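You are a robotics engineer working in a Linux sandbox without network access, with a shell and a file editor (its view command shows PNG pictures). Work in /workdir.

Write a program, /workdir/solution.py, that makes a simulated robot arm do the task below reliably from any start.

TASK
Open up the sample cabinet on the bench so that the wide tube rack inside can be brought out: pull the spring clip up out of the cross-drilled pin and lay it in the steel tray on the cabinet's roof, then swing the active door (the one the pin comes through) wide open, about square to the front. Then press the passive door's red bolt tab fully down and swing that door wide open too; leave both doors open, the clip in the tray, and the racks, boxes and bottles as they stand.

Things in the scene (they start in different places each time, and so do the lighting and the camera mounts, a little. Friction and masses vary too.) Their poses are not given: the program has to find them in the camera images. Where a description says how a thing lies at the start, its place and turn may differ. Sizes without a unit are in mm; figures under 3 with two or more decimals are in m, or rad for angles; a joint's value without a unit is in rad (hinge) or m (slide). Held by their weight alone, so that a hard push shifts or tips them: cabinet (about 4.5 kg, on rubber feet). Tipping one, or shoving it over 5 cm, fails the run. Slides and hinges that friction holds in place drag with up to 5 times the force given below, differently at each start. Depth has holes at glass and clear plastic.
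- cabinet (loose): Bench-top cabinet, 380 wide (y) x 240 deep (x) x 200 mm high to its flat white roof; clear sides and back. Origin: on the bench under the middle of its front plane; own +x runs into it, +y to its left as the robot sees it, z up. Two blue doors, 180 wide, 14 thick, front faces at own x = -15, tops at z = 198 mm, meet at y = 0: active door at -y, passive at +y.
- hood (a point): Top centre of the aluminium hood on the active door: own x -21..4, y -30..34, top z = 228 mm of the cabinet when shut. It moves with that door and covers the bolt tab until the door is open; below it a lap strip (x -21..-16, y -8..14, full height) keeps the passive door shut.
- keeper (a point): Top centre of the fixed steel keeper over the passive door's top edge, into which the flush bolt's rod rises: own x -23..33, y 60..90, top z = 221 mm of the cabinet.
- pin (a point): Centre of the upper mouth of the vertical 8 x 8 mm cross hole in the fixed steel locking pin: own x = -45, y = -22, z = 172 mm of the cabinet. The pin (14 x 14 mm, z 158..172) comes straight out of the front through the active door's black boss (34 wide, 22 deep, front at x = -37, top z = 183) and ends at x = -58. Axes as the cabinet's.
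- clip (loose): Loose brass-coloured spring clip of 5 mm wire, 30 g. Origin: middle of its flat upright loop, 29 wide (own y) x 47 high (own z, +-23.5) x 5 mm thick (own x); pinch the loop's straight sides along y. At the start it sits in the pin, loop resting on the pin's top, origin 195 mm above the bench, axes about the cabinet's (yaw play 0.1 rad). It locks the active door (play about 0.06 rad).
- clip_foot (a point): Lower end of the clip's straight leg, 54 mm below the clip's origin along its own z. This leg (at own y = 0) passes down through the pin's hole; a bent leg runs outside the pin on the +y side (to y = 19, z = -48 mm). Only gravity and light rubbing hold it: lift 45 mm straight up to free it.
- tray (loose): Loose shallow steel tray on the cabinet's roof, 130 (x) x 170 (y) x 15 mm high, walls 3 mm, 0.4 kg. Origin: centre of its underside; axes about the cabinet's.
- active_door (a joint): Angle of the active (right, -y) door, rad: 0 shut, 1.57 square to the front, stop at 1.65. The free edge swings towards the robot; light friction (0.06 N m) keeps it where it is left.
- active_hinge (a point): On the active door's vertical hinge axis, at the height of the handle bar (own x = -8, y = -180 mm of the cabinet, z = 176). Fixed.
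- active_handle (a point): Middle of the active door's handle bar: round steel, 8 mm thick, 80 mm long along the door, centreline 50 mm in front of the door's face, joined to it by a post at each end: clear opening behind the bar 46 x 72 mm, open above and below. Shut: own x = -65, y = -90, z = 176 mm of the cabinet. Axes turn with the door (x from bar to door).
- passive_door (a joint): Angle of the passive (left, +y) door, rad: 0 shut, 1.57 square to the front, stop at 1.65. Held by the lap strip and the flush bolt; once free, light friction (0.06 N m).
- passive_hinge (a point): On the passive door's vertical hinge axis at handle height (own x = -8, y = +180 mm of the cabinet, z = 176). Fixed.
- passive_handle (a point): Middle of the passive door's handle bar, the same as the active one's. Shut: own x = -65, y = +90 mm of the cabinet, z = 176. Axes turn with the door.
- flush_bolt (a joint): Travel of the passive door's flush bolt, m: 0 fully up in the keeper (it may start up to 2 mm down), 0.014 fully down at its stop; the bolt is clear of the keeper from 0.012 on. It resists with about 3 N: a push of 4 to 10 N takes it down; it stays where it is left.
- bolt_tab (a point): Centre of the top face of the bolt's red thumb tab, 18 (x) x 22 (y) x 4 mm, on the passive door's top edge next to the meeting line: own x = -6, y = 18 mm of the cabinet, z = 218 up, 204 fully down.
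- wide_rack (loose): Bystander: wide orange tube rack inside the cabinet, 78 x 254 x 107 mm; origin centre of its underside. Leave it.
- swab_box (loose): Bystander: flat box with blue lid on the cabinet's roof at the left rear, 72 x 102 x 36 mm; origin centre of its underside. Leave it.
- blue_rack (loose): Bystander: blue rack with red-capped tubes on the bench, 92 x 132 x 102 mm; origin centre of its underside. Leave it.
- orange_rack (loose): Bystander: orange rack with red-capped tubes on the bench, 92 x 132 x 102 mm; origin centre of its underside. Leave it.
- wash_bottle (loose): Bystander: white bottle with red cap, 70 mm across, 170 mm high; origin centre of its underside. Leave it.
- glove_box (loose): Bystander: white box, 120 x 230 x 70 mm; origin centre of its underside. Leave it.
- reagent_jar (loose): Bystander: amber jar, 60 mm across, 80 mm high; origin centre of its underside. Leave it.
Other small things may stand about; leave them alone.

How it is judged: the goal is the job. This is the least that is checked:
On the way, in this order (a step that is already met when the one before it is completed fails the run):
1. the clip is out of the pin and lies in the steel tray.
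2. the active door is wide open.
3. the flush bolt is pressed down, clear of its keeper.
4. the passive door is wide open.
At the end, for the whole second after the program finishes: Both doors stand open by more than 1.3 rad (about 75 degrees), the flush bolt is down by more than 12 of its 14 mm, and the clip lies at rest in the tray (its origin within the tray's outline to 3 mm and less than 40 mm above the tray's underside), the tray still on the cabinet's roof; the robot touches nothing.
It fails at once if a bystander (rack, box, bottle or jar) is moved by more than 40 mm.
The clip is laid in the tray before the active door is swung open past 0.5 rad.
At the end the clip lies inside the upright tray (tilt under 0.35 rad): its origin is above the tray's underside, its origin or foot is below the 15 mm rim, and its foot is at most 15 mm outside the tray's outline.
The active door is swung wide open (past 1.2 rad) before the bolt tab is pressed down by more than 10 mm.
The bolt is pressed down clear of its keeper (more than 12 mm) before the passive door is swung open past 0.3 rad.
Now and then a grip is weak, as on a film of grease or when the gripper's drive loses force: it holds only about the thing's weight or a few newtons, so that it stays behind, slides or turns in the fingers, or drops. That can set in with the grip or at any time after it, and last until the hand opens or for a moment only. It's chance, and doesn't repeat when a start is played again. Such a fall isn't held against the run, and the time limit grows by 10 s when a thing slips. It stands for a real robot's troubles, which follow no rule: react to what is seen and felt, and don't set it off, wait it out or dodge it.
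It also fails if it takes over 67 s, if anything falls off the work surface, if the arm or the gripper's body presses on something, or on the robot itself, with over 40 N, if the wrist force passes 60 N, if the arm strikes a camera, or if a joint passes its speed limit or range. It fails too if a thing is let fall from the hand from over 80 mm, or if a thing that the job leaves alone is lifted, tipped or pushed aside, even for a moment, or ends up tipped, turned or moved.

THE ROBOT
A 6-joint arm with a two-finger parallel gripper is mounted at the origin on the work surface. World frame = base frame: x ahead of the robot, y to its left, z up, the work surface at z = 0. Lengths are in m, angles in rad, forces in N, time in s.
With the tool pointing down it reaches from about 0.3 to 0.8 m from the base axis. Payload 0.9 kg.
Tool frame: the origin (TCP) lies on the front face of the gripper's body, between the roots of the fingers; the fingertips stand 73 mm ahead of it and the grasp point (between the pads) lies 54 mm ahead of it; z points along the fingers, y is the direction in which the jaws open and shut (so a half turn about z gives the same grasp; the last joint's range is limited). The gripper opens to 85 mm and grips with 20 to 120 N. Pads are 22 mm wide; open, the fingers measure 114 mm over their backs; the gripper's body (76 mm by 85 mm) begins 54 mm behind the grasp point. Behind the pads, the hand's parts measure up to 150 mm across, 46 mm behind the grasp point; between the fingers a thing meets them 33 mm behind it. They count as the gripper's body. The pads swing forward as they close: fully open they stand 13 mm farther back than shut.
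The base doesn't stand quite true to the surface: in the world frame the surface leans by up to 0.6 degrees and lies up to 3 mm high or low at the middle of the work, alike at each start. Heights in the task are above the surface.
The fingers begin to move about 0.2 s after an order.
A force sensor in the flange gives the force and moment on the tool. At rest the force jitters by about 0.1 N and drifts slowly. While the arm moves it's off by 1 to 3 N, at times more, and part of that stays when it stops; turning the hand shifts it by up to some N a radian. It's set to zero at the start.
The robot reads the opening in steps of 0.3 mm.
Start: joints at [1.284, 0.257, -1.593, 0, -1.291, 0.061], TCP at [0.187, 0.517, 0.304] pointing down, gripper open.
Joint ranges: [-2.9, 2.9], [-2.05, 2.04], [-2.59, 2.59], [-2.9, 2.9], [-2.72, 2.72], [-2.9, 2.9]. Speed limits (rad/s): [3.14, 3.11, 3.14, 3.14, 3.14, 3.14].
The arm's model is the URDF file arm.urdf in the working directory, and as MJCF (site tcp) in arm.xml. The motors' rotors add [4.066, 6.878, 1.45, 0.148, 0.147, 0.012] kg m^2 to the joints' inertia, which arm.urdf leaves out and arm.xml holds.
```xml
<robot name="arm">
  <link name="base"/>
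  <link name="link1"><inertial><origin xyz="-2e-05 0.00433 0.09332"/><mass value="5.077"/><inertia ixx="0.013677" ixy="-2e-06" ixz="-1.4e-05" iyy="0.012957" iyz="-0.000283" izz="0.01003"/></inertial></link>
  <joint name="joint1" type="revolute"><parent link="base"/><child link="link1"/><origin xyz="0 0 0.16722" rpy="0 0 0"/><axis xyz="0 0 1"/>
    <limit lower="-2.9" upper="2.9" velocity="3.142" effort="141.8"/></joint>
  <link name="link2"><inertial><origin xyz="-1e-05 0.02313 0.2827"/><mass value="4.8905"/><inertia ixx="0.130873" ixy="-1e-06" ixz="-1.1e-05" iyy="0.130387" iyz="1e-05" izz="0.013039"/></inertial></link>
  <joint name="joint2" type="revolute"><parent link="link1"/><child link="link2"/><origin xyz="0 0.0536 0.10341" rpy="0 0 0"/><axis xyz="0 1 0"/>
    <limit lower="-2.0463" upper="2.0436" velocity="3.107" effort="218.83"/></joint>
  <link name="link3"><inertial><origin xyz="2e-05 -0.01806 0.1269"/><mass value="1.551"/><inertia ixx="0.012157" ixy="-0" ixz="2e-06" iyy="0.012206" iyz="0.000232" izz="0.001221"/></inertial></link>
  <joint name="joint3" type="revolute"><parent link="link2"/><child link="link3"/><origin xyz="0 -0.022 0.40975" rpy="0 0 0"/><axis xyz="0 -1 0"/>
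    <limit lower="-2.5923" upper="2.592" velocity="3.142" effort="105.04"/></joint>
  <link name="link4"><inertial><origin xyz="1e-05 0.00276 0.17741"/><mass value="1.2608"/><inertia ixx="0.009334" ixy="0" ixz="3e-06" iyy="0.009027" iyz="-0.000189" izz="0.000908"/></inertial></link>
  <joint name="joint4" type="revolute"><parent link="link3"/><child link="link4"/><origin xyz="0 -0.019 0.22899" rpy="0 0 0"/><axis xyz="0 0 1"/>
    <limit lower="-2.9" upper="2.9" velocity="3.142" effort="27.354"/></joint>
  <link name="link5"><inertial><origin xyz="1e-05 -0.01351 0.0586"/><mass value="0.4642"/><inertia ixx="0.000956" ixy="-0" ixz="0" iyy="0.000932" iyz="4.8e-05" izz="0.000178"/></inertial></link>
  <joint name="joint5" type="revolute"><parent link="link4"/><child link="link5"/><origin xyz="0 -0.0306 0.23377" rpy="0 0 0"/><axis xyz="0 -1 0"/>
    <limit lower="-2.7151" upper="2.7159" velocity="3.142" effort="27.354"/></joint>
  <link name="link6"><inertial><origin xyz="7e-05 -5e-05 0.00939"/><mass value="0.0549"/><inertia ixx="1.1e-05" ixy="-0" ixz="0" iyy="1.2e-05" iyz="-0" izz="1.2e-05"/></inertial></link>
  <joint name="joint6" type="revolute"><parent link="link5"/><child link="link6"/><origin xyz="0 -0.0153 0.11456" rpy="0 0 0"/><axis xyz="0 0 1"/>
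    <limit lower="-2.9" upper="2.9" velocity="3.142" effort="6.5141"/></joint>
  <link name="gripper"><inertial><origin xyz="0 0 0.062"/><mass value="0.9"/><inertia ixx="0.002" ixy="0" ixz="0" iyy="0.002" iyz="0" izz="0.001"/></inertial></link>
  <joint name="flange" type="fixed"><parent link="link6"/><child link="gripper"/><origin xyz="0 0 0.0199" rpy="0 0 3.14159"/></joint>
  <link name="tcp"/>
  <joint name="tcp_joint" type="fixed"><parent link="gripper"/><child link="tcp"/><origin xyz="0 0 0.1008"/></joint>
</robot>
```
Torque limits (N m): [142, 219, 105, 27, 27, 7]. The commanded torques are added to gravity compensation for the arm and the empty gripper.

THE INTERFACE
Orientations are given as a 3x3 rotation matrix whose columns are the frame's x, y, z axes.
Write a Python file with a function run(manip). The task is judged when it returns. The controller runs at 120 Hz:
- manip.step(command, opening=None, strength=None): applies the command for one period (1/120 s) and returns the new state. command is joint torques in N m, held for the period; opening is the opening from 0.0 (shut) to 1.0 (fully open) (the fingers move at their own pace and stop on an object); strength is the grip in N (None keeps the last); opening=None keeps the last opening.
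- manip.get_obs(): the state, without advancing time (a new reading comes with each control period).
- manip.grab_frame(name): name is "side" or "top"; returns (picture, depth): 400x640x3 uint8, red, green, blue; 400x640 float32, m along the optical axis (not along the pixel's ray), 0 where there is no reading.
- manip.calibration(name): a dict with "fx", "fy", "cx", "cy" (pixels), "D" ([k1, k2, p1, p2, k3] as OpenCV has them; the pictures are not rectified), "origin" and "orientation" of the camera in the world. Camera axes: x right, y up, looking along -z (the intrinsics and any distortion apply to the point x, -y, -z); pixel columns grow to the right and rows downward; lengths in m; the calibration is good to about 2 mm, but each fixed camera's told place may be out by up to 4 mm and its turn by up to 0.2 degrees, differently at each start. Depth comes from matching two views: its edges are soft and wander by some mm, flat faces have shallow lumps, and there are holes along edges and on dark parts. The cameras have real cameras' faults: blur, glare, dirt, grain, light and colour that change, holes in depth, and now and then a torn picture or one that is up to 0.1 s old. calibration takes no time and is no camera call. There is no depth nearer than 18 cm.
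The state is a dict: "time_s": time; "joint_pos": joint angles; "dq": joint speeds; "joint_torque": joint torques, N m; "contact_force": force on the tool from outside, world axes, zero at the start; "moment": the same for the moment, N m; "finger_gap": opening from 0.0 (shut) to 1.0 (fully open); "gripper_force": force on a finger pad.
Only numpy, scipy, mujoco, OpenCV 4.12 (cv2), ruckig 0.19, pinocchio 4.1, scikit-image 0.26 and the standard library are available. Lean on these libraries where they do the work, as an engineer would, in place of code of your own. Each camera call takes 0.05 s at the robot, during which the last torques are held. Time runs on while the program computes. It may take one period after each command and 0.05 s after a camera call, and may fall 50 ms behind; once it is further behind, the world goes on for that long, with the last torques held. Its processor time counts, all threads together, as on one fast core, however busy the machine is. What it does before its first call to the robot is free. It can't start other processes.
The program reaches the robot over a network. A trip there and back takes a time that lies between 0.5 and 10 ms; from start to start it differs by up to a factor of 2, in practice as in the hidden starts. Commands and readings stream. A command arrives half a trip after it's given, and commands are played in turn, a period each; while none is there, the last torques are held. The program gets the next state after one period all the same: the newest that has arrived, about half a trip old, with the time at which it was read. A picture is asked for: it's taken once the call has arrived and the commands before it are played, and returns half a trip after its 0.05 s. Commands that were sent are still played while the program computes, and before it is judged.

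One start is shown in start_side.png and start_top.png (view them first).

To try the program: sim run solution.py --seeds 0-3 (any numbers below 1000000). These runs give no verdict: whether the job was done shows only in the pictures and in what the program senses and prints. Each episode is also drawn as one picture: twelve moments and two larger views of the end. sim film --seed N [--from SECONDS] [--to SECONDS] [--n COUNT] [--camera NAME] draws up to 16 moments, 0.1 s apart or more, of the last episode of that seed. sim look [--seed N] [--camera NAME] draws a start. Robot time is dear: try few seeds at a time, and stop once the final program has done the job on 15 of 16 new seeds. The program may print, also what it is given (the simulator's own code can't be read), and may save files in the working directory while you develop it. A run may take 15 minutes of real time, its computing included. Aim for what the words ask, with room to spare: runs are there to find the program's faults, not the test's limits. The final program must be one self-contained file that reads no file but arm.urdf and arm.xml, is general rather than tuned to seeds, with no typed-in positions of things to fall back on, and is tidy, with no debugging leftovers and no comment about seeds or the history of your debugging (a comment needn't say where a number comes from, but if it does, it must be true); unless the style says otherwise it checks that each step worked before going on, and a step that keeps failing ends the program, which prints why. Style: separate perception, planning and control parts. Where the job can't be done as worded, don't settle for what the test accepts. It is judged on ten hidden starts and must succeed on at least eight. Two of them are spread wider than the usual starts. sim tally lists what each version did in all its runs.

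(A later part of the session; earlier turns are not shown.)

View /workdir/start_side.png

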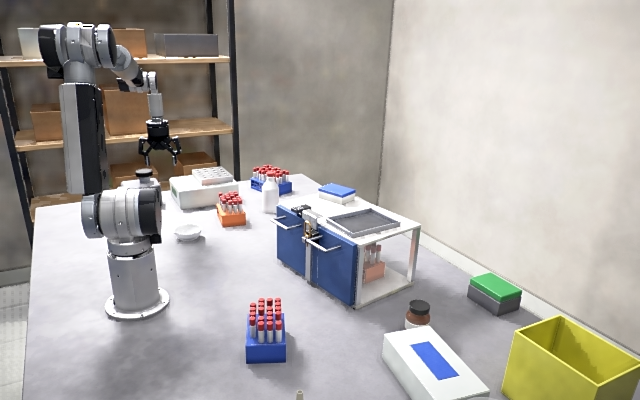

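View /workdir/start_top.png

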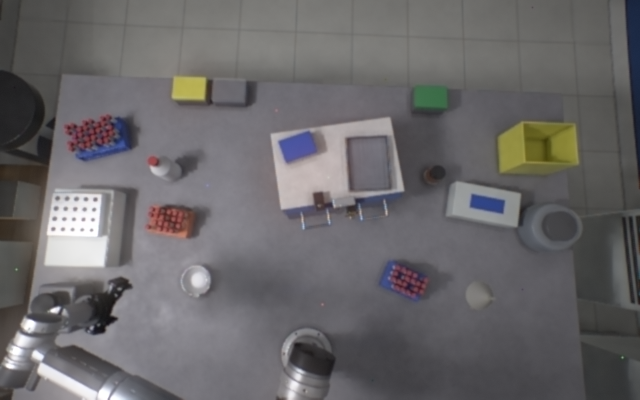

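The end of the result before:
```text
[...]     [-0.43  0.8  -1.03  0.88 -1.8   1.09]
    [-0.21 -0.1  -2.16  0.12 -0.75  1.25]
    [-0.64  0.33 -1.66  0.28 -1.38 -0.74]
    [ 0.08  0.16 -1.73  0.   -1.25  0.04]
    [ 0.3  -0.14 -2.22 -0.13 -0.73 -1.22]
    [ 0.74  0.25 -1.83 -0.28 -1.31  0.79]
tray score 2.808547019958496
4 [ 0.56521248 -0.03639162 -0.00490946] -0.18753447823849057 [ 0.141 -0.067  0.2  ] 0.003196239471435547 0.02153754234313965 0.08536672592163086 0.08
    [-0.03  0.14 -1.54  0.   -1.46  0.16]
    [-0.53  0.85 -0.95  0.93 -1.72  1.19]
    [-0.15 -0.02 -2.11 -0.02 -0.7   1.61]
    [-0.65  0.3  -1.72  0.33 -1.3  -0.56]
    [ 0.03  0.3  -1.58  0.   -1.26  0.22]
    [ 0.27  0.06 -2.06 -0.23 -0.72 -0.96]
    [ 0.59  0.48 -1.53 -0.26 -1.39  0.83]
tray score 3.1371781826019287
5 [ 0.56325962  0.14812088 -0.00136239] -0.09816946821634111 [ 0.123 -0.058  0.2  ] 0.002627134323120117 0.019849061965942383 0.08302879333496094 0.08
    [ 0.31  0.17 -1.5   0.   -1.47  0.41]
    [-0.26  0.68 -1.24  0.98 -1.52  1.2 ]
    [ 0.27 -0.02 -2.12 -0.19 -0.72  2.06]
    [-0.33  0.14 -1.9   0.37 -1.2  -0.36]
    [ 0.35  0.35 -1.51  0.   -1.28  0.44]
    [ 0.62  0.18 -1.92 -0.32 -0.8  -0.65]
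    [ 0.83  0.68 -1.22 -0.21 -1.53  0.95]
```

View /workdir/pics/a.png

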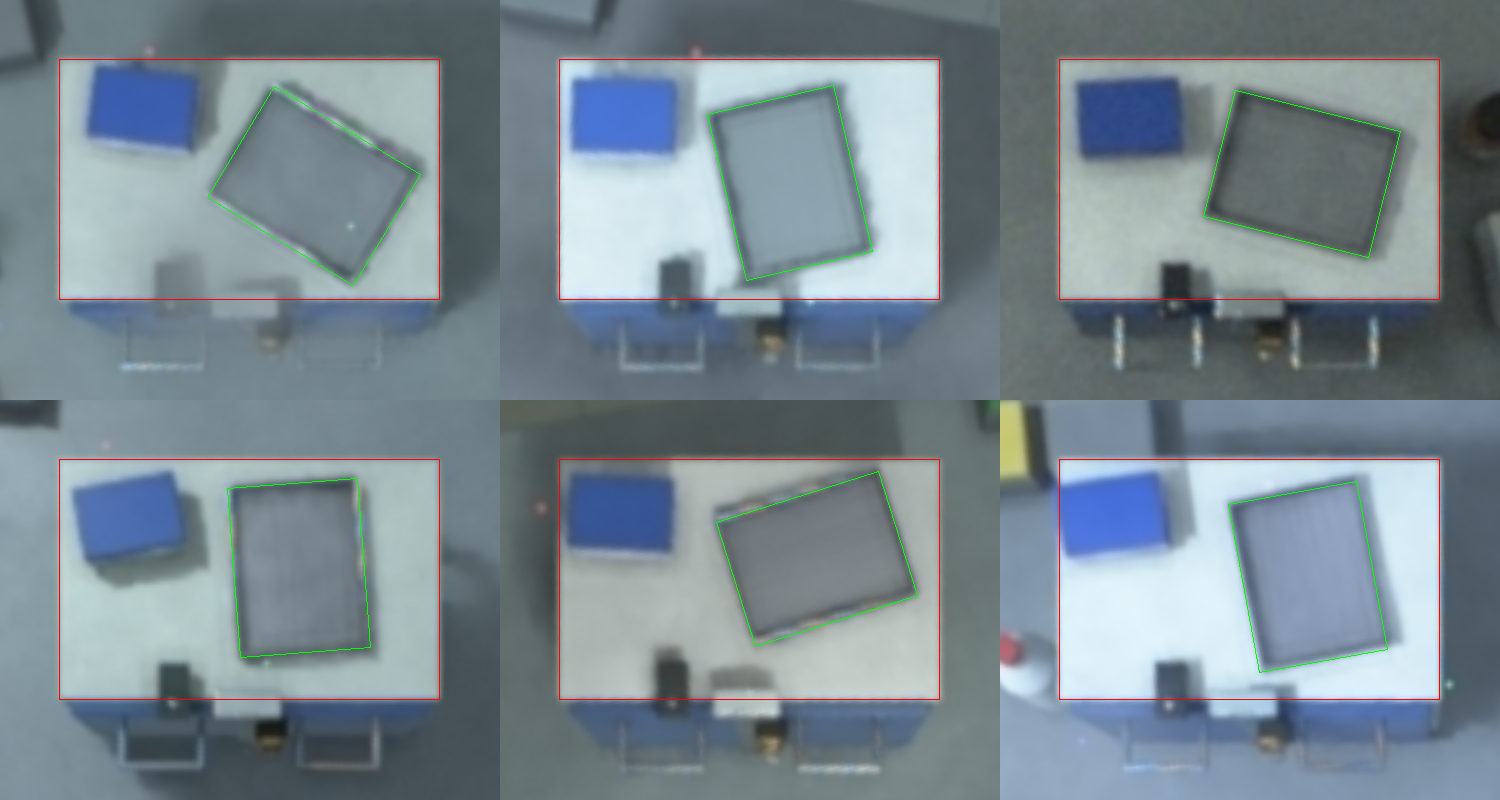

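```bash
cd /workdir; python - <<'E'
s=open('solution.py').read()
s=s.replace('#JOB\n','''
ATTEMPTS = 3


class Job:
    def __init__(self, manip):
        self.cameras = [Camera(manip, "top"), Camera(manip, "side")]
        self.arm = Arm(manip, Model())
        self.first_views = self.seen_cabinet = self.cabinet = self.tray = None

    def run(self):
        self.survey()
        self.feel_cabinet()
        self.stow_clip()
        self.open_door(ACTIVE)
        self.press_bolt()
        self.open_door(PASSIVE)

    def travel(self, hand):
        """Rise to the travel height, cross, and come down to a pose."""
        arm, level = self.arm, self.cabinet[2, 3] + TRAVEL_Z
        if arm.goal[2, 3] < level - 0.002:
            arm.move(raised(arm.goal, level - arm.goal[2, 3]))
        arm.move(raised(hand, max(0, level - hand[2, 3])), speed=0.9)
        if hand[2, 3] < level:
            arm.move(hand)

    def look(self):
        self.travel(downward([0.22, 0.36, 0.29], 0.5))
        self.arm.rest()
        return [camera.view() for camera in self.cameras]

    def survey(self):
        self.arm.set_gap(0)
        self.arm.rest()
        self.first_views = [camera.view() for camera in self.cameras]
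        self.cabinet = self.seen_cabinet = find_cabinet(self.first_views[0])
        self.tray = find_tray(self.first_views[0], self.cabinet)

    def feel_cabinet(self):
        arm = self.arm
        x, y, z = np.mean(KEEPER_X), np.mean(KEEPER_Y), KEEPER_TOP - 0.008
        probes = (([x - 0.008, y, KEEPER_TOP], [0, 0, -1]),
                  ([KEEPER_X[0] - PAD_WIDTH / 2, y, z], [1, 0, 0]),
                  ([x - 0.012, KEEPER_Y[1] + FINGERTIP_THICKNESS, z], [0, -1, 0]))
        for index, (spot, direction) in enumerate(np.array(probes)):
            start = spot - 0.014 * direction
            if index == 0:
                self.travel(self.cabinet @ downward(start))
            else:
                arm.move(self.cabinet @ downward(start - 0.0 * direction) if False else pose(-last * 0.005) @ arm.goal)
                here = within(self.cabinet, arm.goal[:3, 3])
                arm.move(self.cabinet @ downward(np.where(direction, start, here)))
                arm.move(self.cabinet @ downward(start))
            last = self.cabinet[:3, :3] @ direction
            contact = arm.touch(last, 0.03)
            if contact is None:
                raise StepFailed("the keeper is not where the camera saw it")
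            miss = (within(self.cabinet, contact) - spot) @ direction
            print("probe", index, miss * direction * 1e3, arm.state["time_s"])  #DBG
            self.cabinet = self.cabinet @ pose(miss * direction)
        arm.move(pose(-last * 0.005) @ arm.goal)

    def stow_clip(self):
        arm = self.arm
        grasp = self.cabinet @ downward(CLIP_IN_PIN)
        arm.set_gap(0.048)
        self.travel(raised(grasp, 0.04))
        arm.grip(0.048)
        print(arm.move(grasp, 0.1, arm.force_over(10)))
        print("gap", arm.grip(0, 40), arm.force)
        print(arm.move(raised(grasp, 0.12), 0.15, arm.force_over(20)), arm.gap)
        lay = laying_pose(self.cabinet, self.tray)
        arm.move(raised(lay, 0.05))
        arm.move(raised(lay, 0.01))
        c = arm.touch(np.array([0, 0, -1.0]), 0.012, 3)
        print("lay", None if c is None else c - lay[:3, 3], arm.gap)
        arm.grip(0.048)
        arm.move(raised(arm.goal, 0.06))
        self.look()

    def open_door(self, door):
        arm = self.arm
        grasp = handle_grasp(self.cabinet, door, 0)
        arm.set_gap(0.03)
        self.travel(backed_off(grasp, 0.11))
        arm.grip(0.03)
        print(arm.move(grasp, 0.15, arm.force_over(12)))
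        print("gap", arm.grip(0, 30), arm.force)
        print(arm.follow([handle_grasp(self.cabinet, door, a) for a in np.linspace(0, DOOR_OPEN, 17)[1:]], 0.1, arm.force_over(30)), arm.gap)
        arm.grip(0.03)
        arm.move(backed_off(arm.goal, 0.11))
        print(door, measure_door(self.look(), self.seen_cabinet, door), arm.state["time_s"])

    def press_bolt(self):
        arm = self.arm
        arm.set_gap(0)
        self.travel(raised(self.cabinet @ downward(TAB_UP), 0.006))
        c = arm.touch(np.array([0, 0, -1.0]), 0.03, 20)
        print("bolt", within(self.cabinet, arm.hand[:3, 3]), c)


def run(manip):
    try:
        Job(manip).run()
    except StepFailed as failure:
        print(f"Stopped: {failure}")
''')
open('solution.py','w').write(s)
E
cat > dev/tail.py <<'E'

import pickle as _p
_run=run
class _Rec:
    def __init__(s,m): s.m=m;s.d={'cal':{n:m.calibration(n) for n in('top','side')},'top':[],'side':[],'log':[]}
    def calibration(s,n): return s.m.calibration(n)
    def get_obs(s): return s.m.get_obs()
    def step(s,*a): return s.m.step(*a)
    def grab_frame(s,n):
        f=s.m.grab_frame(n);s.d[n].append(f);return f
def run(manip):
    r=_Rec(manip);send=Arm._send;init=Job.__init__;J=[]
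    def _s(a,t): send(a,t);r.d['log'].append(dict(a.state,target=a.target,tau=t))
    def _i(j,m): J.append(j);init(j,m)
    Arm._send=_s;Job.__init__=_i
    try: _run(r)
    finally:
        r.d.update(cab=J[0].cabinet,seen=J[0].seen_cabinet,tray=J[0].tray)
        k='data/r%d.pkl'%(r.d['cal']['top']['origin'][0]*1e7);_p.dump(r.d,open('/workdir/'+k,'wb'));print('FILE',k)
E
cat > dev/go.sh <<'E'
#!/bin/bash
# go.sh seeds [extra.py] [tag]
cd /workdir; cat solution.py $2 dev/tail.py > dev/w.py; sim run dev/w.py --seeds $1 > dev/out.txt
awk -v t="${3:-run}" '/^seed [0-9]+:/{s=$2+0} /FILE/{system("mv "$2" data/"t s".pkl")}' dev/out.txt; grep -v FILE dev/out.txt
E
cat > dev/tr.py <<'E'
import sys,pickle,numpy as np
sys.path.insert(0,'.')
from solution import *
np.set_printoptions(precision=1,suppress=True,linewidth=170,sign=' ',floatmode='fixed')
d=pickle.load(open(f'data/{sys.argv[1]}.pkl','rb'));M=Model();a,b,n=float(sys.argv[2]),float(sys.argv[3]),int(sys.argv[4])
for l in [l for l in d['log'] if a<=l['time_s']<=b][::n]:
    p=within(d['cab'],M.hand(l['joint_pos'])[:3,3]);r=within(d['cab'],M.hand(l['target'])[:3,3])
    print('%.2f'%l['time_s'],p*1e3,(r-p)*1e3,'F',l['contact_force']@d['cab'][:3,:3],'g %.1f %.0f'%(l['finger_gap']*85,l['gripper_force']))
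E
chmod +x dev/go.sh; dev/go.sh 1; python dev/tr.py run1 0 70 24
```

```text
seed 1: ran (35.15 s, 0.28 s of it while the program computed)
  peaks (forces smoothed over 0.04 s; joint_speed as a share of its limit): {'wrist_N': 19.23, 'joint_speed': 0.66}
  printed:
    tray score 2.859088182449341
    probe 0 [ 0.          0.         -1.39683131] 3.4083
    probe 1 [3.7153261 0.        0.       ] 5.3333
    probe 2 [ 0.         -4.40115231  0.        ] 7.35
    True
    gap 0.026877517564402813 [-5.75418067 -0.85720505  3.72945513]
    True 0.026877517564402813
    lay None 0.026877517564402813
    True
    gap 0.00656311475409836 [-20.36991849   0.88501187   3.34644861]
    True 0.00656311475409836
    Door(name='active', side=-1) 1.72 23.725
    bolt [-0.00601926  0.01803928  0.20318608] [0.55116043 0.02821668 0.20439176]
    True
    gap 0.00656311475409836 [-7.97994289  2.13422121  6.94580488]
    True 0.00656311475409836
    Door(name='passive', side=1) 1.44 33.4167
seed 1 drawn, picture: /workdir/pics/film_9_1.png
1 run
0.08 [-267.5  568.2  229.1] [ 0.0  0.0  0.0] F [-0.1  0.1 -0.1] g 85.0 0
0.68 [-267.5  568.2  238.5] [-0.0 -0.0 -1.2] F [ 0.3  0.8 -2.4] g 26.9 0
0.88 [-267.5  568.2  265.8] [-0.0  0.0 -0.2] F [-0.0  0.6  0.5] g 0.0 0
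1.08 [-264.3  562.1  266.6] [-0.5  1.0 -0.2] F [-1.6  2.4  0.7] g 0.0 0
1.28 [-233.2  503.8  266.5] [-1.9  3.7 -0.1] F [-0.7  2.8  0.9] g 0.0 0
1.48 [-168.5  382.6  266.4] [-3.3  6.2 -0.0] F [-1.3  1.7  1.4] g 0.0 0
1.68 [-89.3 234.4 266.3] [-3.2  5.8  0.1] F [-4.5 -0.4  0.1] g 0.0 0
1.88 [-31.6 126.2 266.4] [-1.8  3.1  0.0] F [-5.3  1.1  2.6] g 0.0 0
2.08 [ -7.8  81.5 266.4] [-0.3  0.5  0.0] F [-4.4  0.1 -0.4] g 0.0 0
2.28 [ -6.7  79.5 263.7] [-0.0 -0.1  0.4] F [-5.3  1.1  2.6] g 0.0 0
2.48 [ -6.7  79.5 237.8] [ 0.0 -0.1  0.5] F [-5.6  0.8 -1.6] g 0.0 0
2.68 [ -6.7  79.5 236.6] [-0.0 -0.1 -0.2] F [-6.0  0.8  0.4] g 0.0 0
2.88 [ -6.8  79.5 232.2] [ 0.0 -0.1  0.2] F [-6.4  1.2  0.4] g 0.0 0
3.08 [ -6.7  79.5 227.9] [-0.0 -0.1  0.2] F [-6.2  0.8  0.4] g 0.0 0
3.28 [ -6.7  79.5 223.5] [ 0.0 -0.1  0.2] F [-5.5  0.9  0.2] g 0.0 0
3.48 [ -6.7  79.5 221.9] [-0.0  0.0 -0.1] F [-5.5  1.0 -0.4] g 0.0 0
3.68 [ -6.9  79.5 225.9] [-0.0  0.0  0.1] F [-4.5  1.1 -1.1] g 0.0 0
3.88 [-36.3  79.4 226.1] [ 1.8  0.2 -0.1] F [-6.5  0.5 -0.2] g 0.0 0
4.08 [-51.6  79.4 226.0] [-0.1  0.2 -0.0] F [-5.8  0.9 -0.2] g 0.0 0
4.28 [-51.8  79.4 214.3] [ 0.1  0.1  0.6] F [-5.8  1.1 -0.8] g 0.0 0
4.48 [-51.7  79.4 213.2] [ 0.0  0.0 -0.2] F [-6.5  1.0  0.4] g 0.0 0
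4.68 [-47.4  79.5 212.9] [-0.3 -0.1  0.1] F [-6.3  0.6 -0.1] g 0.0 0
4.88 [-43.1  79.6 212.9] [-0.2 -0.2  0.1] F [-6.1  0.3  0.5] g 0.0 0
5.08 [-38.7  79.6 213.0] [-0.2 -0.2  0.0] F [-6.6  1.1  0.1] g 0.0 0
5.28 [-34.3  79.6 213.0] [-0.2 -0.2  0.0] F [-6.4  0.9 -0.2] g 0.0 0
5.48 [-38.6  79.4 213.0] [ 0.4  0.1 -0.1] F [-6.4  0.8  0.1] g 0.0 0
5.68 [-39.0  85.1 213.0] [ 0.0 -0.9 -0.0] F [-5.6 -0.6 -0.5] g 0.0 0
5.88 [-39.1 115.0 213.0] [ 0.1 -0.5 -0.0] F [-6.2  2.0 -0.4] g 0.0 0
6.08 [-35.3 116.6 212.9] [-0.7 -0.2  0.0] F [-6.9  0.1  0.7] g 0.0 0
6.28 [ -8.2 116.5 213.0] [-0.6 -0.1  0.0] F [-5.2  0.7 -0.5] g 0.0 0
6.48 [ -7.1 116.5 213.0] [ 0.1 -0.2 -0.0] F [-6.7  1.4 -0.3] g 0.0 0
6.68 [ -6.9 112.2 213.0] [-0.1  0.2 -0.0] F [-6.4  1.1  0.0] g 0.0 0
6.88 [ -6.8 107.9 213.0] [-0.2  0.1 -0.0] F [-5.4  1.6 -0.2] g 0.0 0
7.08 [ -6.8 103.5 213.0] [-0.2  0.1 -0.0] F [-5.7  0.8  0.2] g 0.0 0
7.28 [ -6.8  99.1 213.0] [-0.2  0.1 -0.0] F [-6.1  0.4 -0.2] g 0.0 0
7.48 [ -6.8 102.0 212.9] [ 0.0 -0.6  0.0] F [-6.1  0.9  0.3] g 0.0 0
7.68 [ -7.1 103.1 216.4] [ 0.3 -0.1 -0.4] F [-6.1 -0.8 -1.6] g 0.0 0
7.88 [ -6.8 103.2 255.9] [ 0.0 -0.2 -1.5] F [-5.4  0.8  0.4] g 14.4 0
8.08 [ -6.9 103.1 264.7] [ 0.1 -0.2  0.3] F [-5.3  1.0 -0.2] g 44.4 0
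8.28 [-16.7  70.9 265.1] [ 0.9  2.4 -0.1] F [-6.5  3.8  1.2] g 48.1 0
8.48 [-38.3   0.0 265.0] [ 0.7  2.1 -0.0] F [-5.2 -0.0 -1.0] g 48.1 0
8.68 [-45.0 -21.7 265.0] [ 0.0 -0.3 -0.0] F [-6.0  1.1  0.0] g 48.1 0
8.88 [-44.9 -21.7 250.7] [-0.1 -0.3  1.4] F [-6.3 -0.2  0.3] g 48.1 0
9.08 [-44.9 -21.7 235.2] [-0.1 -0.3 -0.2] F [-5.5  0.4  0.5] g 48.1 0
9.28 [-45.0 -21.7 223.2] [-0.0 -0.3  1.0] F [-5.5  1.2  0.5] g 48.1 0
9.48 [-44.9 -21.7 203.4] [-0.1 -0.3  0.8] F [-5.7  0.8 -0.1] g 48.1 0
9.68 [-44.9 -21.7 195.1] [-0.1 -0.3 -0.1] F [-5.6  0.9  0.8] g 48.1 0
9.88 [-44.9 -21.7 195.1] [-0.1 -0.3 -0.1] F [-5.7  1.0  0.8] g 45.6 0
10.08 [-44.9 -21.9 195.2] [-0.1 -0.1 -0.2] F [-5.6  0.1  3.8] g 26.9 39
10.28 [-45.0 -21.9 207.2] [ 0.0 -0.1 -0.9] F [-4.9 -0.7 -0.5] g 26.9 39
10.48 [-45.0 -21.9 237.4] [ 0.0 -0.1 -1.1] F [-4.6  0.1 -0.3] g 26.9 39
10.68 [-45.0 -21.9 267.4] [-0.0 -0.1 -1.2] F [-6.7 -0.4 -0.5] g 26.9 39
10.88 [-45.0 -21.9 297.4] [-0.0 -0.1 -1.2] F [-5.9  0.3 -1.3] g 26.9 39
11.08 [-45.0 -21.9 314.8] [-0.0 -0.1  0.2] F [-5.6  1.0 -0.8] g 26.9 39
11.28 [-38.3 -23.4 313.8] [-0.7  0.5  0.1] F [-7.2  2.1  0.1] g 26.9 39
11.48 [ -4.8 -28.3 307.4] [-1.9  0.4  0.4] F [-7.2  2.0 -1.4] g 26.9 39
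11.68 [ 39.1 -34.9 299.3] [-1.9  0.3  0.4] F [-9.6  0.7 -0.8] g 26.9 39
11.88 [ 82.8 -41.5 291.0] [-1.8  0.3  0.4] F [-8.7  4.3  2.1] g 26.9 39
12.08 [112.6 -46.1 285.6] [-0.6  0.2  0.0] F [-6.8  3.5 -1.9] g 26.9 39
12.28 [116.9 -46.7 284.8] [ 0.1  0.0 -0.2] F [-8.0  3.8  0.8] g 26.9 39
12.48 [117.0 -46.9 259.7] [-0.0  0.2  1.6] F [-8.7  4.4  0.8] g 26.9 39
12.68 [117.0 -46.9 245.0] [-0.0  0.2 -0.4] F [-7.7  4.3  1.5] g 26.9 39
12.88 [117.0 -46.8 242.6] [ 0.0  0.1  0.3] F [-7.3  3.9  0.9] g 26.9 39
13.08 [117.0 -46.7 238.4] [-0.0  0.1  0.1] F [-7.6  4.3  0.9] g 26.9 39
13.28 [117.0 -46.8 234.0] [-0.0  0.1  0.1] F [-7.0  4.4  1.0] g 26.9 39
13.48 [117.0 -46.7 232.8] [-0.0  0.0 -0.1] F [-7.5  3.6  1.0] g 26.9 39
13.68 [117.0 -46.7 232.8] [-0.0  0.0 -0.2] F [-7.2  3.7  1.4] g 38.8 0
13.88 [116.9 -46.8 241.8] [ 0.1  0.1 -0.9] F [-7.1  2.4 -1.3] g 48.1 0
14.08 [117.0 -46.5 286.3] [-0.0 -0.2 -1.2] F [-6.6  3.5  2.3] g 48.1 0
14.28 [116.8 -46.4 292.5] [-0.0 -0.1  0.2] F [-7.4  3.3  0.6] g 48.1 0
14.48 [ 98.1 -24.3 292.7] [ 1.5 -1.7 -0.2] F [-7.8  3.7 -1.0] g 48.1 0
14.68 [  47.1   36.3  292.1] [ 2.6 -3.1 -0.1] F [-7.0  1.7  0.0] g 48.1 0
14.88 [-14.1 109.0 291.4] [ 2.5 -3.0 -0.0] F [-6.0  0.3  2.8] g 48.1 0
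15.08 [-75.3 181.6 290.8] [ 2.5 -3.0 -0.0] F [-6.1 -0.3  0.7] g 48.1 0
15.28 [-136.5  254.3  290.1] [ 2.5 -3.1 -0.0] F [-5.6  2.5 -1.0] g 48.1 0
15.48 [-197.7  327.0  289.5] [ 2.6 -3.0  0.0] F [-5.4 -1.7  0.9] g 48.1 0
15.68 [-248.1  386.8  289.0] [ 1.5 -1.7  0.0] F [-5.5  1.9 -2.4] g 48.1 0
15.88 [-265.8  407.8  289.0] [ 0.1 -0.1 -0.2] F [-5.0  0.1 -0.1] g 48.1 0
16.39 [-265.9  407.1  288.7] [ 0.1  0.2  0.1] F [-4.5  1.5 -0.1] g 48.1 0
16.59 [-252.2  367.2  287.1] [-1.2  3.1  0.1] F [-6.4  3.3 -0.4] g 38.4 0
16.79 [-219.2  268.7  283.0] [-1.6  4.9  0.2] F [-7.7  2.0 -1.0] g 30.0 0
16.99 [-181.0  155.2  278.3] [-1.6  4.8  0.2] F [-10.4   4.4   1.0] g 30.0 0
17.19 [-142.9   41.5  273.4] [-1.5  4.7  0.3] F [-9.2  8.6 -5.1] g 30.0 0
17.39 [-110.7  -54.0  269.5] [-0.9  2.8  0.2] F [-9.9  5.6 -4.6] g 30.0 0
17.59 [-98.9 -89.3 268.1] [-0.0  0.2  0.0] F [-8.6  9.4 -2.3] g 30.0 0
17.79 [-96.6 -90.3 263.0] [-0.4  0.3  0.7] F [-9.0  9.4 -0.8] g 30.0 0
17.99 [-86.6 -90.0 235.3] [-0.5  0.0  1.1] F [-9.2  9.3 -1.5] g 30.0 0
18.19 [-76.3 -90.0 207.0] [-0.4  0.0  1.1] F [-8.1  9.2 -0.3] g 30.0 0
18.39 [-66.1 -90.0 178.9] [-0.4  0.0  1.2] F [-7.8  8.9 -1.4] g 30.0 0
18.59 [-60.9 -90.1 165.0] [-0.0  0.1 -0.3] F [-9.1  9.4 -1.7] g 30.0 0
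18.79 [-60.9 -90.1 165.0] [-0.0  0.1 -0.3] F [-9.1  9.2 -1.8] g 30.0 0
18.99 [-61.4 -90.0 164.7] [ 0.5  0.0  0.0] F [-19.8   5.0   3.6] g 6.6 32
19.19 [-63.2 -91.1 164.7] [ 0.0 -0.4  0.1] F [-9.8 12.1  2.9] g 6.6 32
19.39 [ -78.9 -102.3  164.7] [ 0.9 -0.2  0.1] F [-12.0   9.4   4.0] g 6.6 32
19.59 [ -92.9 -116.9  164.7] [ 1.5 -0.3  0.1] F [-15.3   9.8   5.7] g 6.6 32
19.79 [-103.8 -133.9  164.6] [ 2.0 -0.4  0.1] F [-15.2   6.2   7.0] g 6.6 32
19.99 [-111.3 -152.1  164.6] [ 2.5 -0.8  0.1] F [-19.3   5.7   5.7] g 6.6 32
20.19 [-115.4 -172.6  164.6] [ 3.3 -0.1  0.2] F [-20.3   3.9   6.6] g 6.6 32
20.39 [-115.4 -193.5  164.5] [ 3.8  0.8  0.2] F [-20.0  -1.3   3.9] g 6.6 32
20.59 [-111.4 -214.1  164.5] [ 4.1  1.9  0.3] F [-20.2  -5.0   1.1] g 6.6 32
20.79 [-104.2 -231.6  164.4] [ 4.0  2.7  0.3] F [-22.1 -10.3  -0.2] g 6.6 32
20.99 [-103.3 -233.3  164.4] [ 4.2  2.3  0.3] F [-22.1  -9.9  -2.5] g 6.6 32
21.19 [ -99.9 -231.5  164.6] [ 0.8  0.5  0.1] F [-4.8  0.1 -3.3] g 14.7 0
21.39 [ -98.3 -232.1  168.1] [-0.8  0.1 -0.6] F [-6.4  0.1 -4.0] g 30.0 0
21.59 [ -99.1 -250.6  218.5] [-0.3  1.0 -2.9] F [-6.9 -1.1 -2.6] g 30.0 0
21.79 [ -99.7 -267.6  265.5] [-0.2  0.1 -0.7] F [-5.1 -0.4 -0.7] g 30.0 0
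21.99 [-100.3 -266.9  268.1] [ 0.1 -0.4 -0.0] F [-6.0 -2.2 -2.4] g 30.0 0
22.19 [-110.5 -225.6  269.4] [ 0.8 -2.9 -0.1] F [-5.3 -2.0 -2.8] g 30.0 0
22.39 [-133.5 -131.8  272.3] [ 1.1 -4.4 -0.2] F [-5.3 -0.4 -2.0] g 30.0 0
22.59 [-159.1  -27.5  275.5] [ 1.0 -4.4 -0.2] F [-2.6  0.2  0.3] g 30.0 0
22.79 [-184.7   76.8  278.7] [ 1.1 -4.4 -0.2] F [-5.7 -0.3 -1.3] g 30.0 0
22.99 [-210.3  181.0  281.8] [ 1.1 -4.4 -0.1] F [-2.3 -0.9  0.8] g 30.0 0
23.19 [-236.0  285.2  284.9] [ 1.2 -4.3 -0.0] F [-2.1 -1.8 -0.7] g 30.0 0
23.39 [-257.6  374.0  287.7] [ 0.5 -2.7 -0.0] F [-5.4  1.0  0.1] g 30.0 0
23.59 [-265.9  407.4  288.8] [ 0.1 -0.3 -0.0] F [-4.4  0.5  0.4] g 30.0 0
24.11 [-265.6  407.7  288.8] [-0.1 -0.1 -0.0] F [-4.5  1.0  0.2] g 30.0 0
24.31 [-242.4  372.3  286.7] [-1.6  2.7  0.1] F [-3.8 -0.4  0.8] g 21.6 0
24.51 [-179.6  278.0  280.7] [-3.2  5.1  0.4] F [-3.0 -0.5 -1.2] g 0.0 0
24.71 [-97.9 155.8 273.3] [-3.3  5.0  0.4] F [-4.2  2.9 -0.5] g 0.0 0
24.91 [-32.6  58.2 267.4] [-2.1  2.7  0.2] F [-5.0 -0.7 -1.6] g 0.0 0
25.11 [ -6.8  19.4 265.1] [-0.3  0.3  0.0] F [-4.4 -0.1  0.6] g 0.0 0
25.31 [ -6.0  18.2 261.5] [-0.0 -0.2  0.5] F [-5.5  0.4  2.7] g 0.0 0
25.51 [ -6.0  18.2 227.9] [ 0.0 -0.2  1.0] F [-5.4  0.9 -2.6] g 0.0 0
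25.71 [ -5.9  18.2 224.2] [-0.1 -0.2 -0.2] F [-5.3  0.7  0.2] g 0.0 0
25.91 [ -6.0  18.2 220.5] [ 0.0 -0.2  0.2] F [-5.7  1.3  0.1] g 0.0 0
26.11 [ -6.0  18.2 216.3] [-0.0 -0.2  0.1] F [-6.2 -0.4  5.4] g 0.0 3
26.31 [ -6.0  18.2 212.2] [ 0.0 -0.2 -0.2] F [-5.8  0.0  5.5] g 0.0 3
26.51 [ -6.1  18.2 207.6] [ 0.1 -0.2 -0.0] F [-6.7  0.9  5.3] g 0.0 3
26.71 [ -6.0  18.1 203.4] [ 0.0 -0.1 -0.2] F [-8.1  0.2 15.1] g 0.0 7
26.91 [ -6.2  18.0 210.7] [ 0.1  0.0 -0.5] F [-6.5  0.5 -1.3] g 0.0 0
27.11 [ -6.0  18.0 256.4] [ 0.0  0.0 -1.3] F [-6.7 -0.4  1.5] g 19.4 0
27.31 [ -6.1  18.0 264.7] [ 0.1  0.0  0.3] F [-5.3  0.1 -1.2] g 30.0 0
27.51 [-18.1  27.3 265.5] [ 1.0 -0.7 -0.1] F [-3.8 -1.1  1.8] g 30.0 0
27.71 [-43.6  47.2 266.3] [ 1.1 -0.8 -0.1] F [-2.6 -0.0  1.4] g 30.0 0
27.91 [-69.4  67.1 267.2] [ 1.1 -0.6 -0.1] F [-1.4  0.0  0.6] g 30.0 0
28.11 [-93.2  85.7 267.9] [ 0.7 -0.5 -0.1] F [ 1.5  3.1  1.9] g 30.0 0
28.31 [-98.6  89.8 268.1] [-0.0  0.2  0.0] F [ 1.4  2.1  1.0] g 30.0 0
28.51 [-92.6  90.2 251.5] [-0.4 -0.2  1.3] F [ 2.4  2.3  3.3] g 30.0 0
28.71 [-82.3  90.3 223.4] [-0.4 -0.3  1.2] F [-0.1  2.2  2.1] g 30.0 0
28.91 [-72.0  90.1 195.3] [-0.4 -0.1  1.1] F [ 0.9  2.0  2.1] g 30.0 0
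29.11 [-62.2  90.1 168.2] [-0.3 -0.1  0.9] F [ 2.0  2.5 -0.5] g 30.0 0
29.31 [-60.8  90.2 165.0] [-0.1 -0.2 -0.2] F [ 0.8  2.6  1.9] g 30.0 0
29.51 [-60.8  90.2 164.9] [-0.1 -0.2 -0.2] F [ 1.0  2.7  1.8] g 19.4 0
29.71 [-61.4  90.2 164.7] [ 0.5 -0.2  0.0] F [-7.2  3.6  7.2] g 6.6 32
29.91 [-68.7  95.0 164.8] [ 0.2 -0.1 -0.1] F [ 1.6 -0.2  2.1] g 6.6 31
30.11 [-83.7 108.4 164.9] [ 0.1 -0.5 -0.2] F [ 1.0  0.7  3.1] g 6.6 31
30.31 [-95.6 124.4 165.0] [-0.2 -0.8 -0.3] F [ 2.0 -0.0  3.7] g 6.6 31
30.51 [-104.2  142.3  165.2] [-0.8 -0.9 -0.5] F [ 2.7 -0.9  3.0] g 6.6 31
30.71 [-109.1  161.6  165.3] [-1.5 -1.0 -0.6] F [ 3.0 -1.2  3.9] g 6.6 31
30.91 [-110.1  180.9  165.4] [-2.3 -0.5 -0.7] F [ 5.4 -3.0  0.2] g 6.6 31
31.11 [-107.4  200.3  165.5] [-3.0  0.1 -0.8] F [ 6.0 -4.6 -2.6] g 6.6 31
31.31 [-101.1  218.6  165.6] [-3.6  0.9 -0.9] F [ 5.7 -6.6 -4.3] g 6.6 30
31.51 [-95.7 228.8 165.7] [-3.5  2.0 -1.0] F [ 5.3 -8.3 -5.8] g 6.6 30
31.71 [-95.6 228.9 165.7] [-3.5  2.1 -1.0] F [ 5.3 -8.9 -6.8] g 6.6 30
31.91 [-99.1 231.0 164.7] [ 0.0 -0.0  0.0] F [-5.9  2.6  1.7] g 25.9 0
32.11 [-99.2 237.1 180.6] [ 0.0 -1.0 -2.0] F [-5.8  1.9 -1.8] g 30.0 0
32.31 [-99.6 259.5 242.7] [-0.0 -1.0 -2.5] F [-6.1  3.2  2.5] g 30.0 0
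32.51 [-99.8 268.6 267.9] [-0.0  0.1  0.1] F [-6.1  2.6  1.7] g 30.0 0
32.71 [-109.9  277.1  269.5] [ 1.4 -1.2 -0.4] F [-4.9  0.8  1.1] g 30.0 0
32.91 [-168.7  326.4  276.7] [ 3.5 -2.9 -0.5] F [-3.5  2.6  4.3] g 30.0 0
33.11 [-241.6  387.6  285.8] [ 2.1 -1.8 -0.3] F [-6.7  0.6 -0.2] g 30.0 0
33.31 [-265.8  407.9  288.8] [-0.0  0.0 -0.0] F [-4.0 -0.8  0.3] g 30.0 0
```

View /workdir/pics/film_9_1.png

```bash
cd /workdir; cat > dev/ov.py <<'E'
import sys,pickle,numpy as np,cv2
sys.path[:0]=['.','dev']
from solution import *
class Fake:
    def __init__(s,d): s.d=d;s.i={'top':0,'side':0}
    def calibration(s,n): return s.d['cal'][n]
    def grab_frame(s,n): s.i[n]+=1;return s.d[n][s.i[n]-1]
def load(n):
    d=pickle.load(open(f'data/{n}.pkl','rb'));f=Fake(d);C=[Camera(f,'top'),Camera(f,'side')]
    return d,[[c.view() for c in C] for i in range(len(d['top'])//3)]
if __name__=='__main__':
    cols=[]
    for a in sys.argv[1:]:
        n,i=a.split(':');d,V=load(n);t,s=V[int(i)]
        g=level_grid((-.25,.27),(-.3,.3),.2,.001);im=np.uint8(t.sample(t.colour,apply(d['seen'],g)))[...,::-1].copy()
        cv2.rectangle(im,(110,250),(490,490),(0,0,255))
        u,v=map(int,s.camera.project(apply(d['seen'],[0,0,.1])))
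        cols.append(np.vstack([im[::-1,::-1][:520,:600],cv2.resize(np.uint8(s.colour[v-75:v+75,u-100:u+100,::-1]),None,fx=3,fy=3,interpolation=cv2.INTER_CUBIC)]))
    cv2.imwrite('pics/a.png',np.hstack(cols))
E
python dev/ov.py run1:1 run1:2 run1:3
```

View /workdir/pics/a.png

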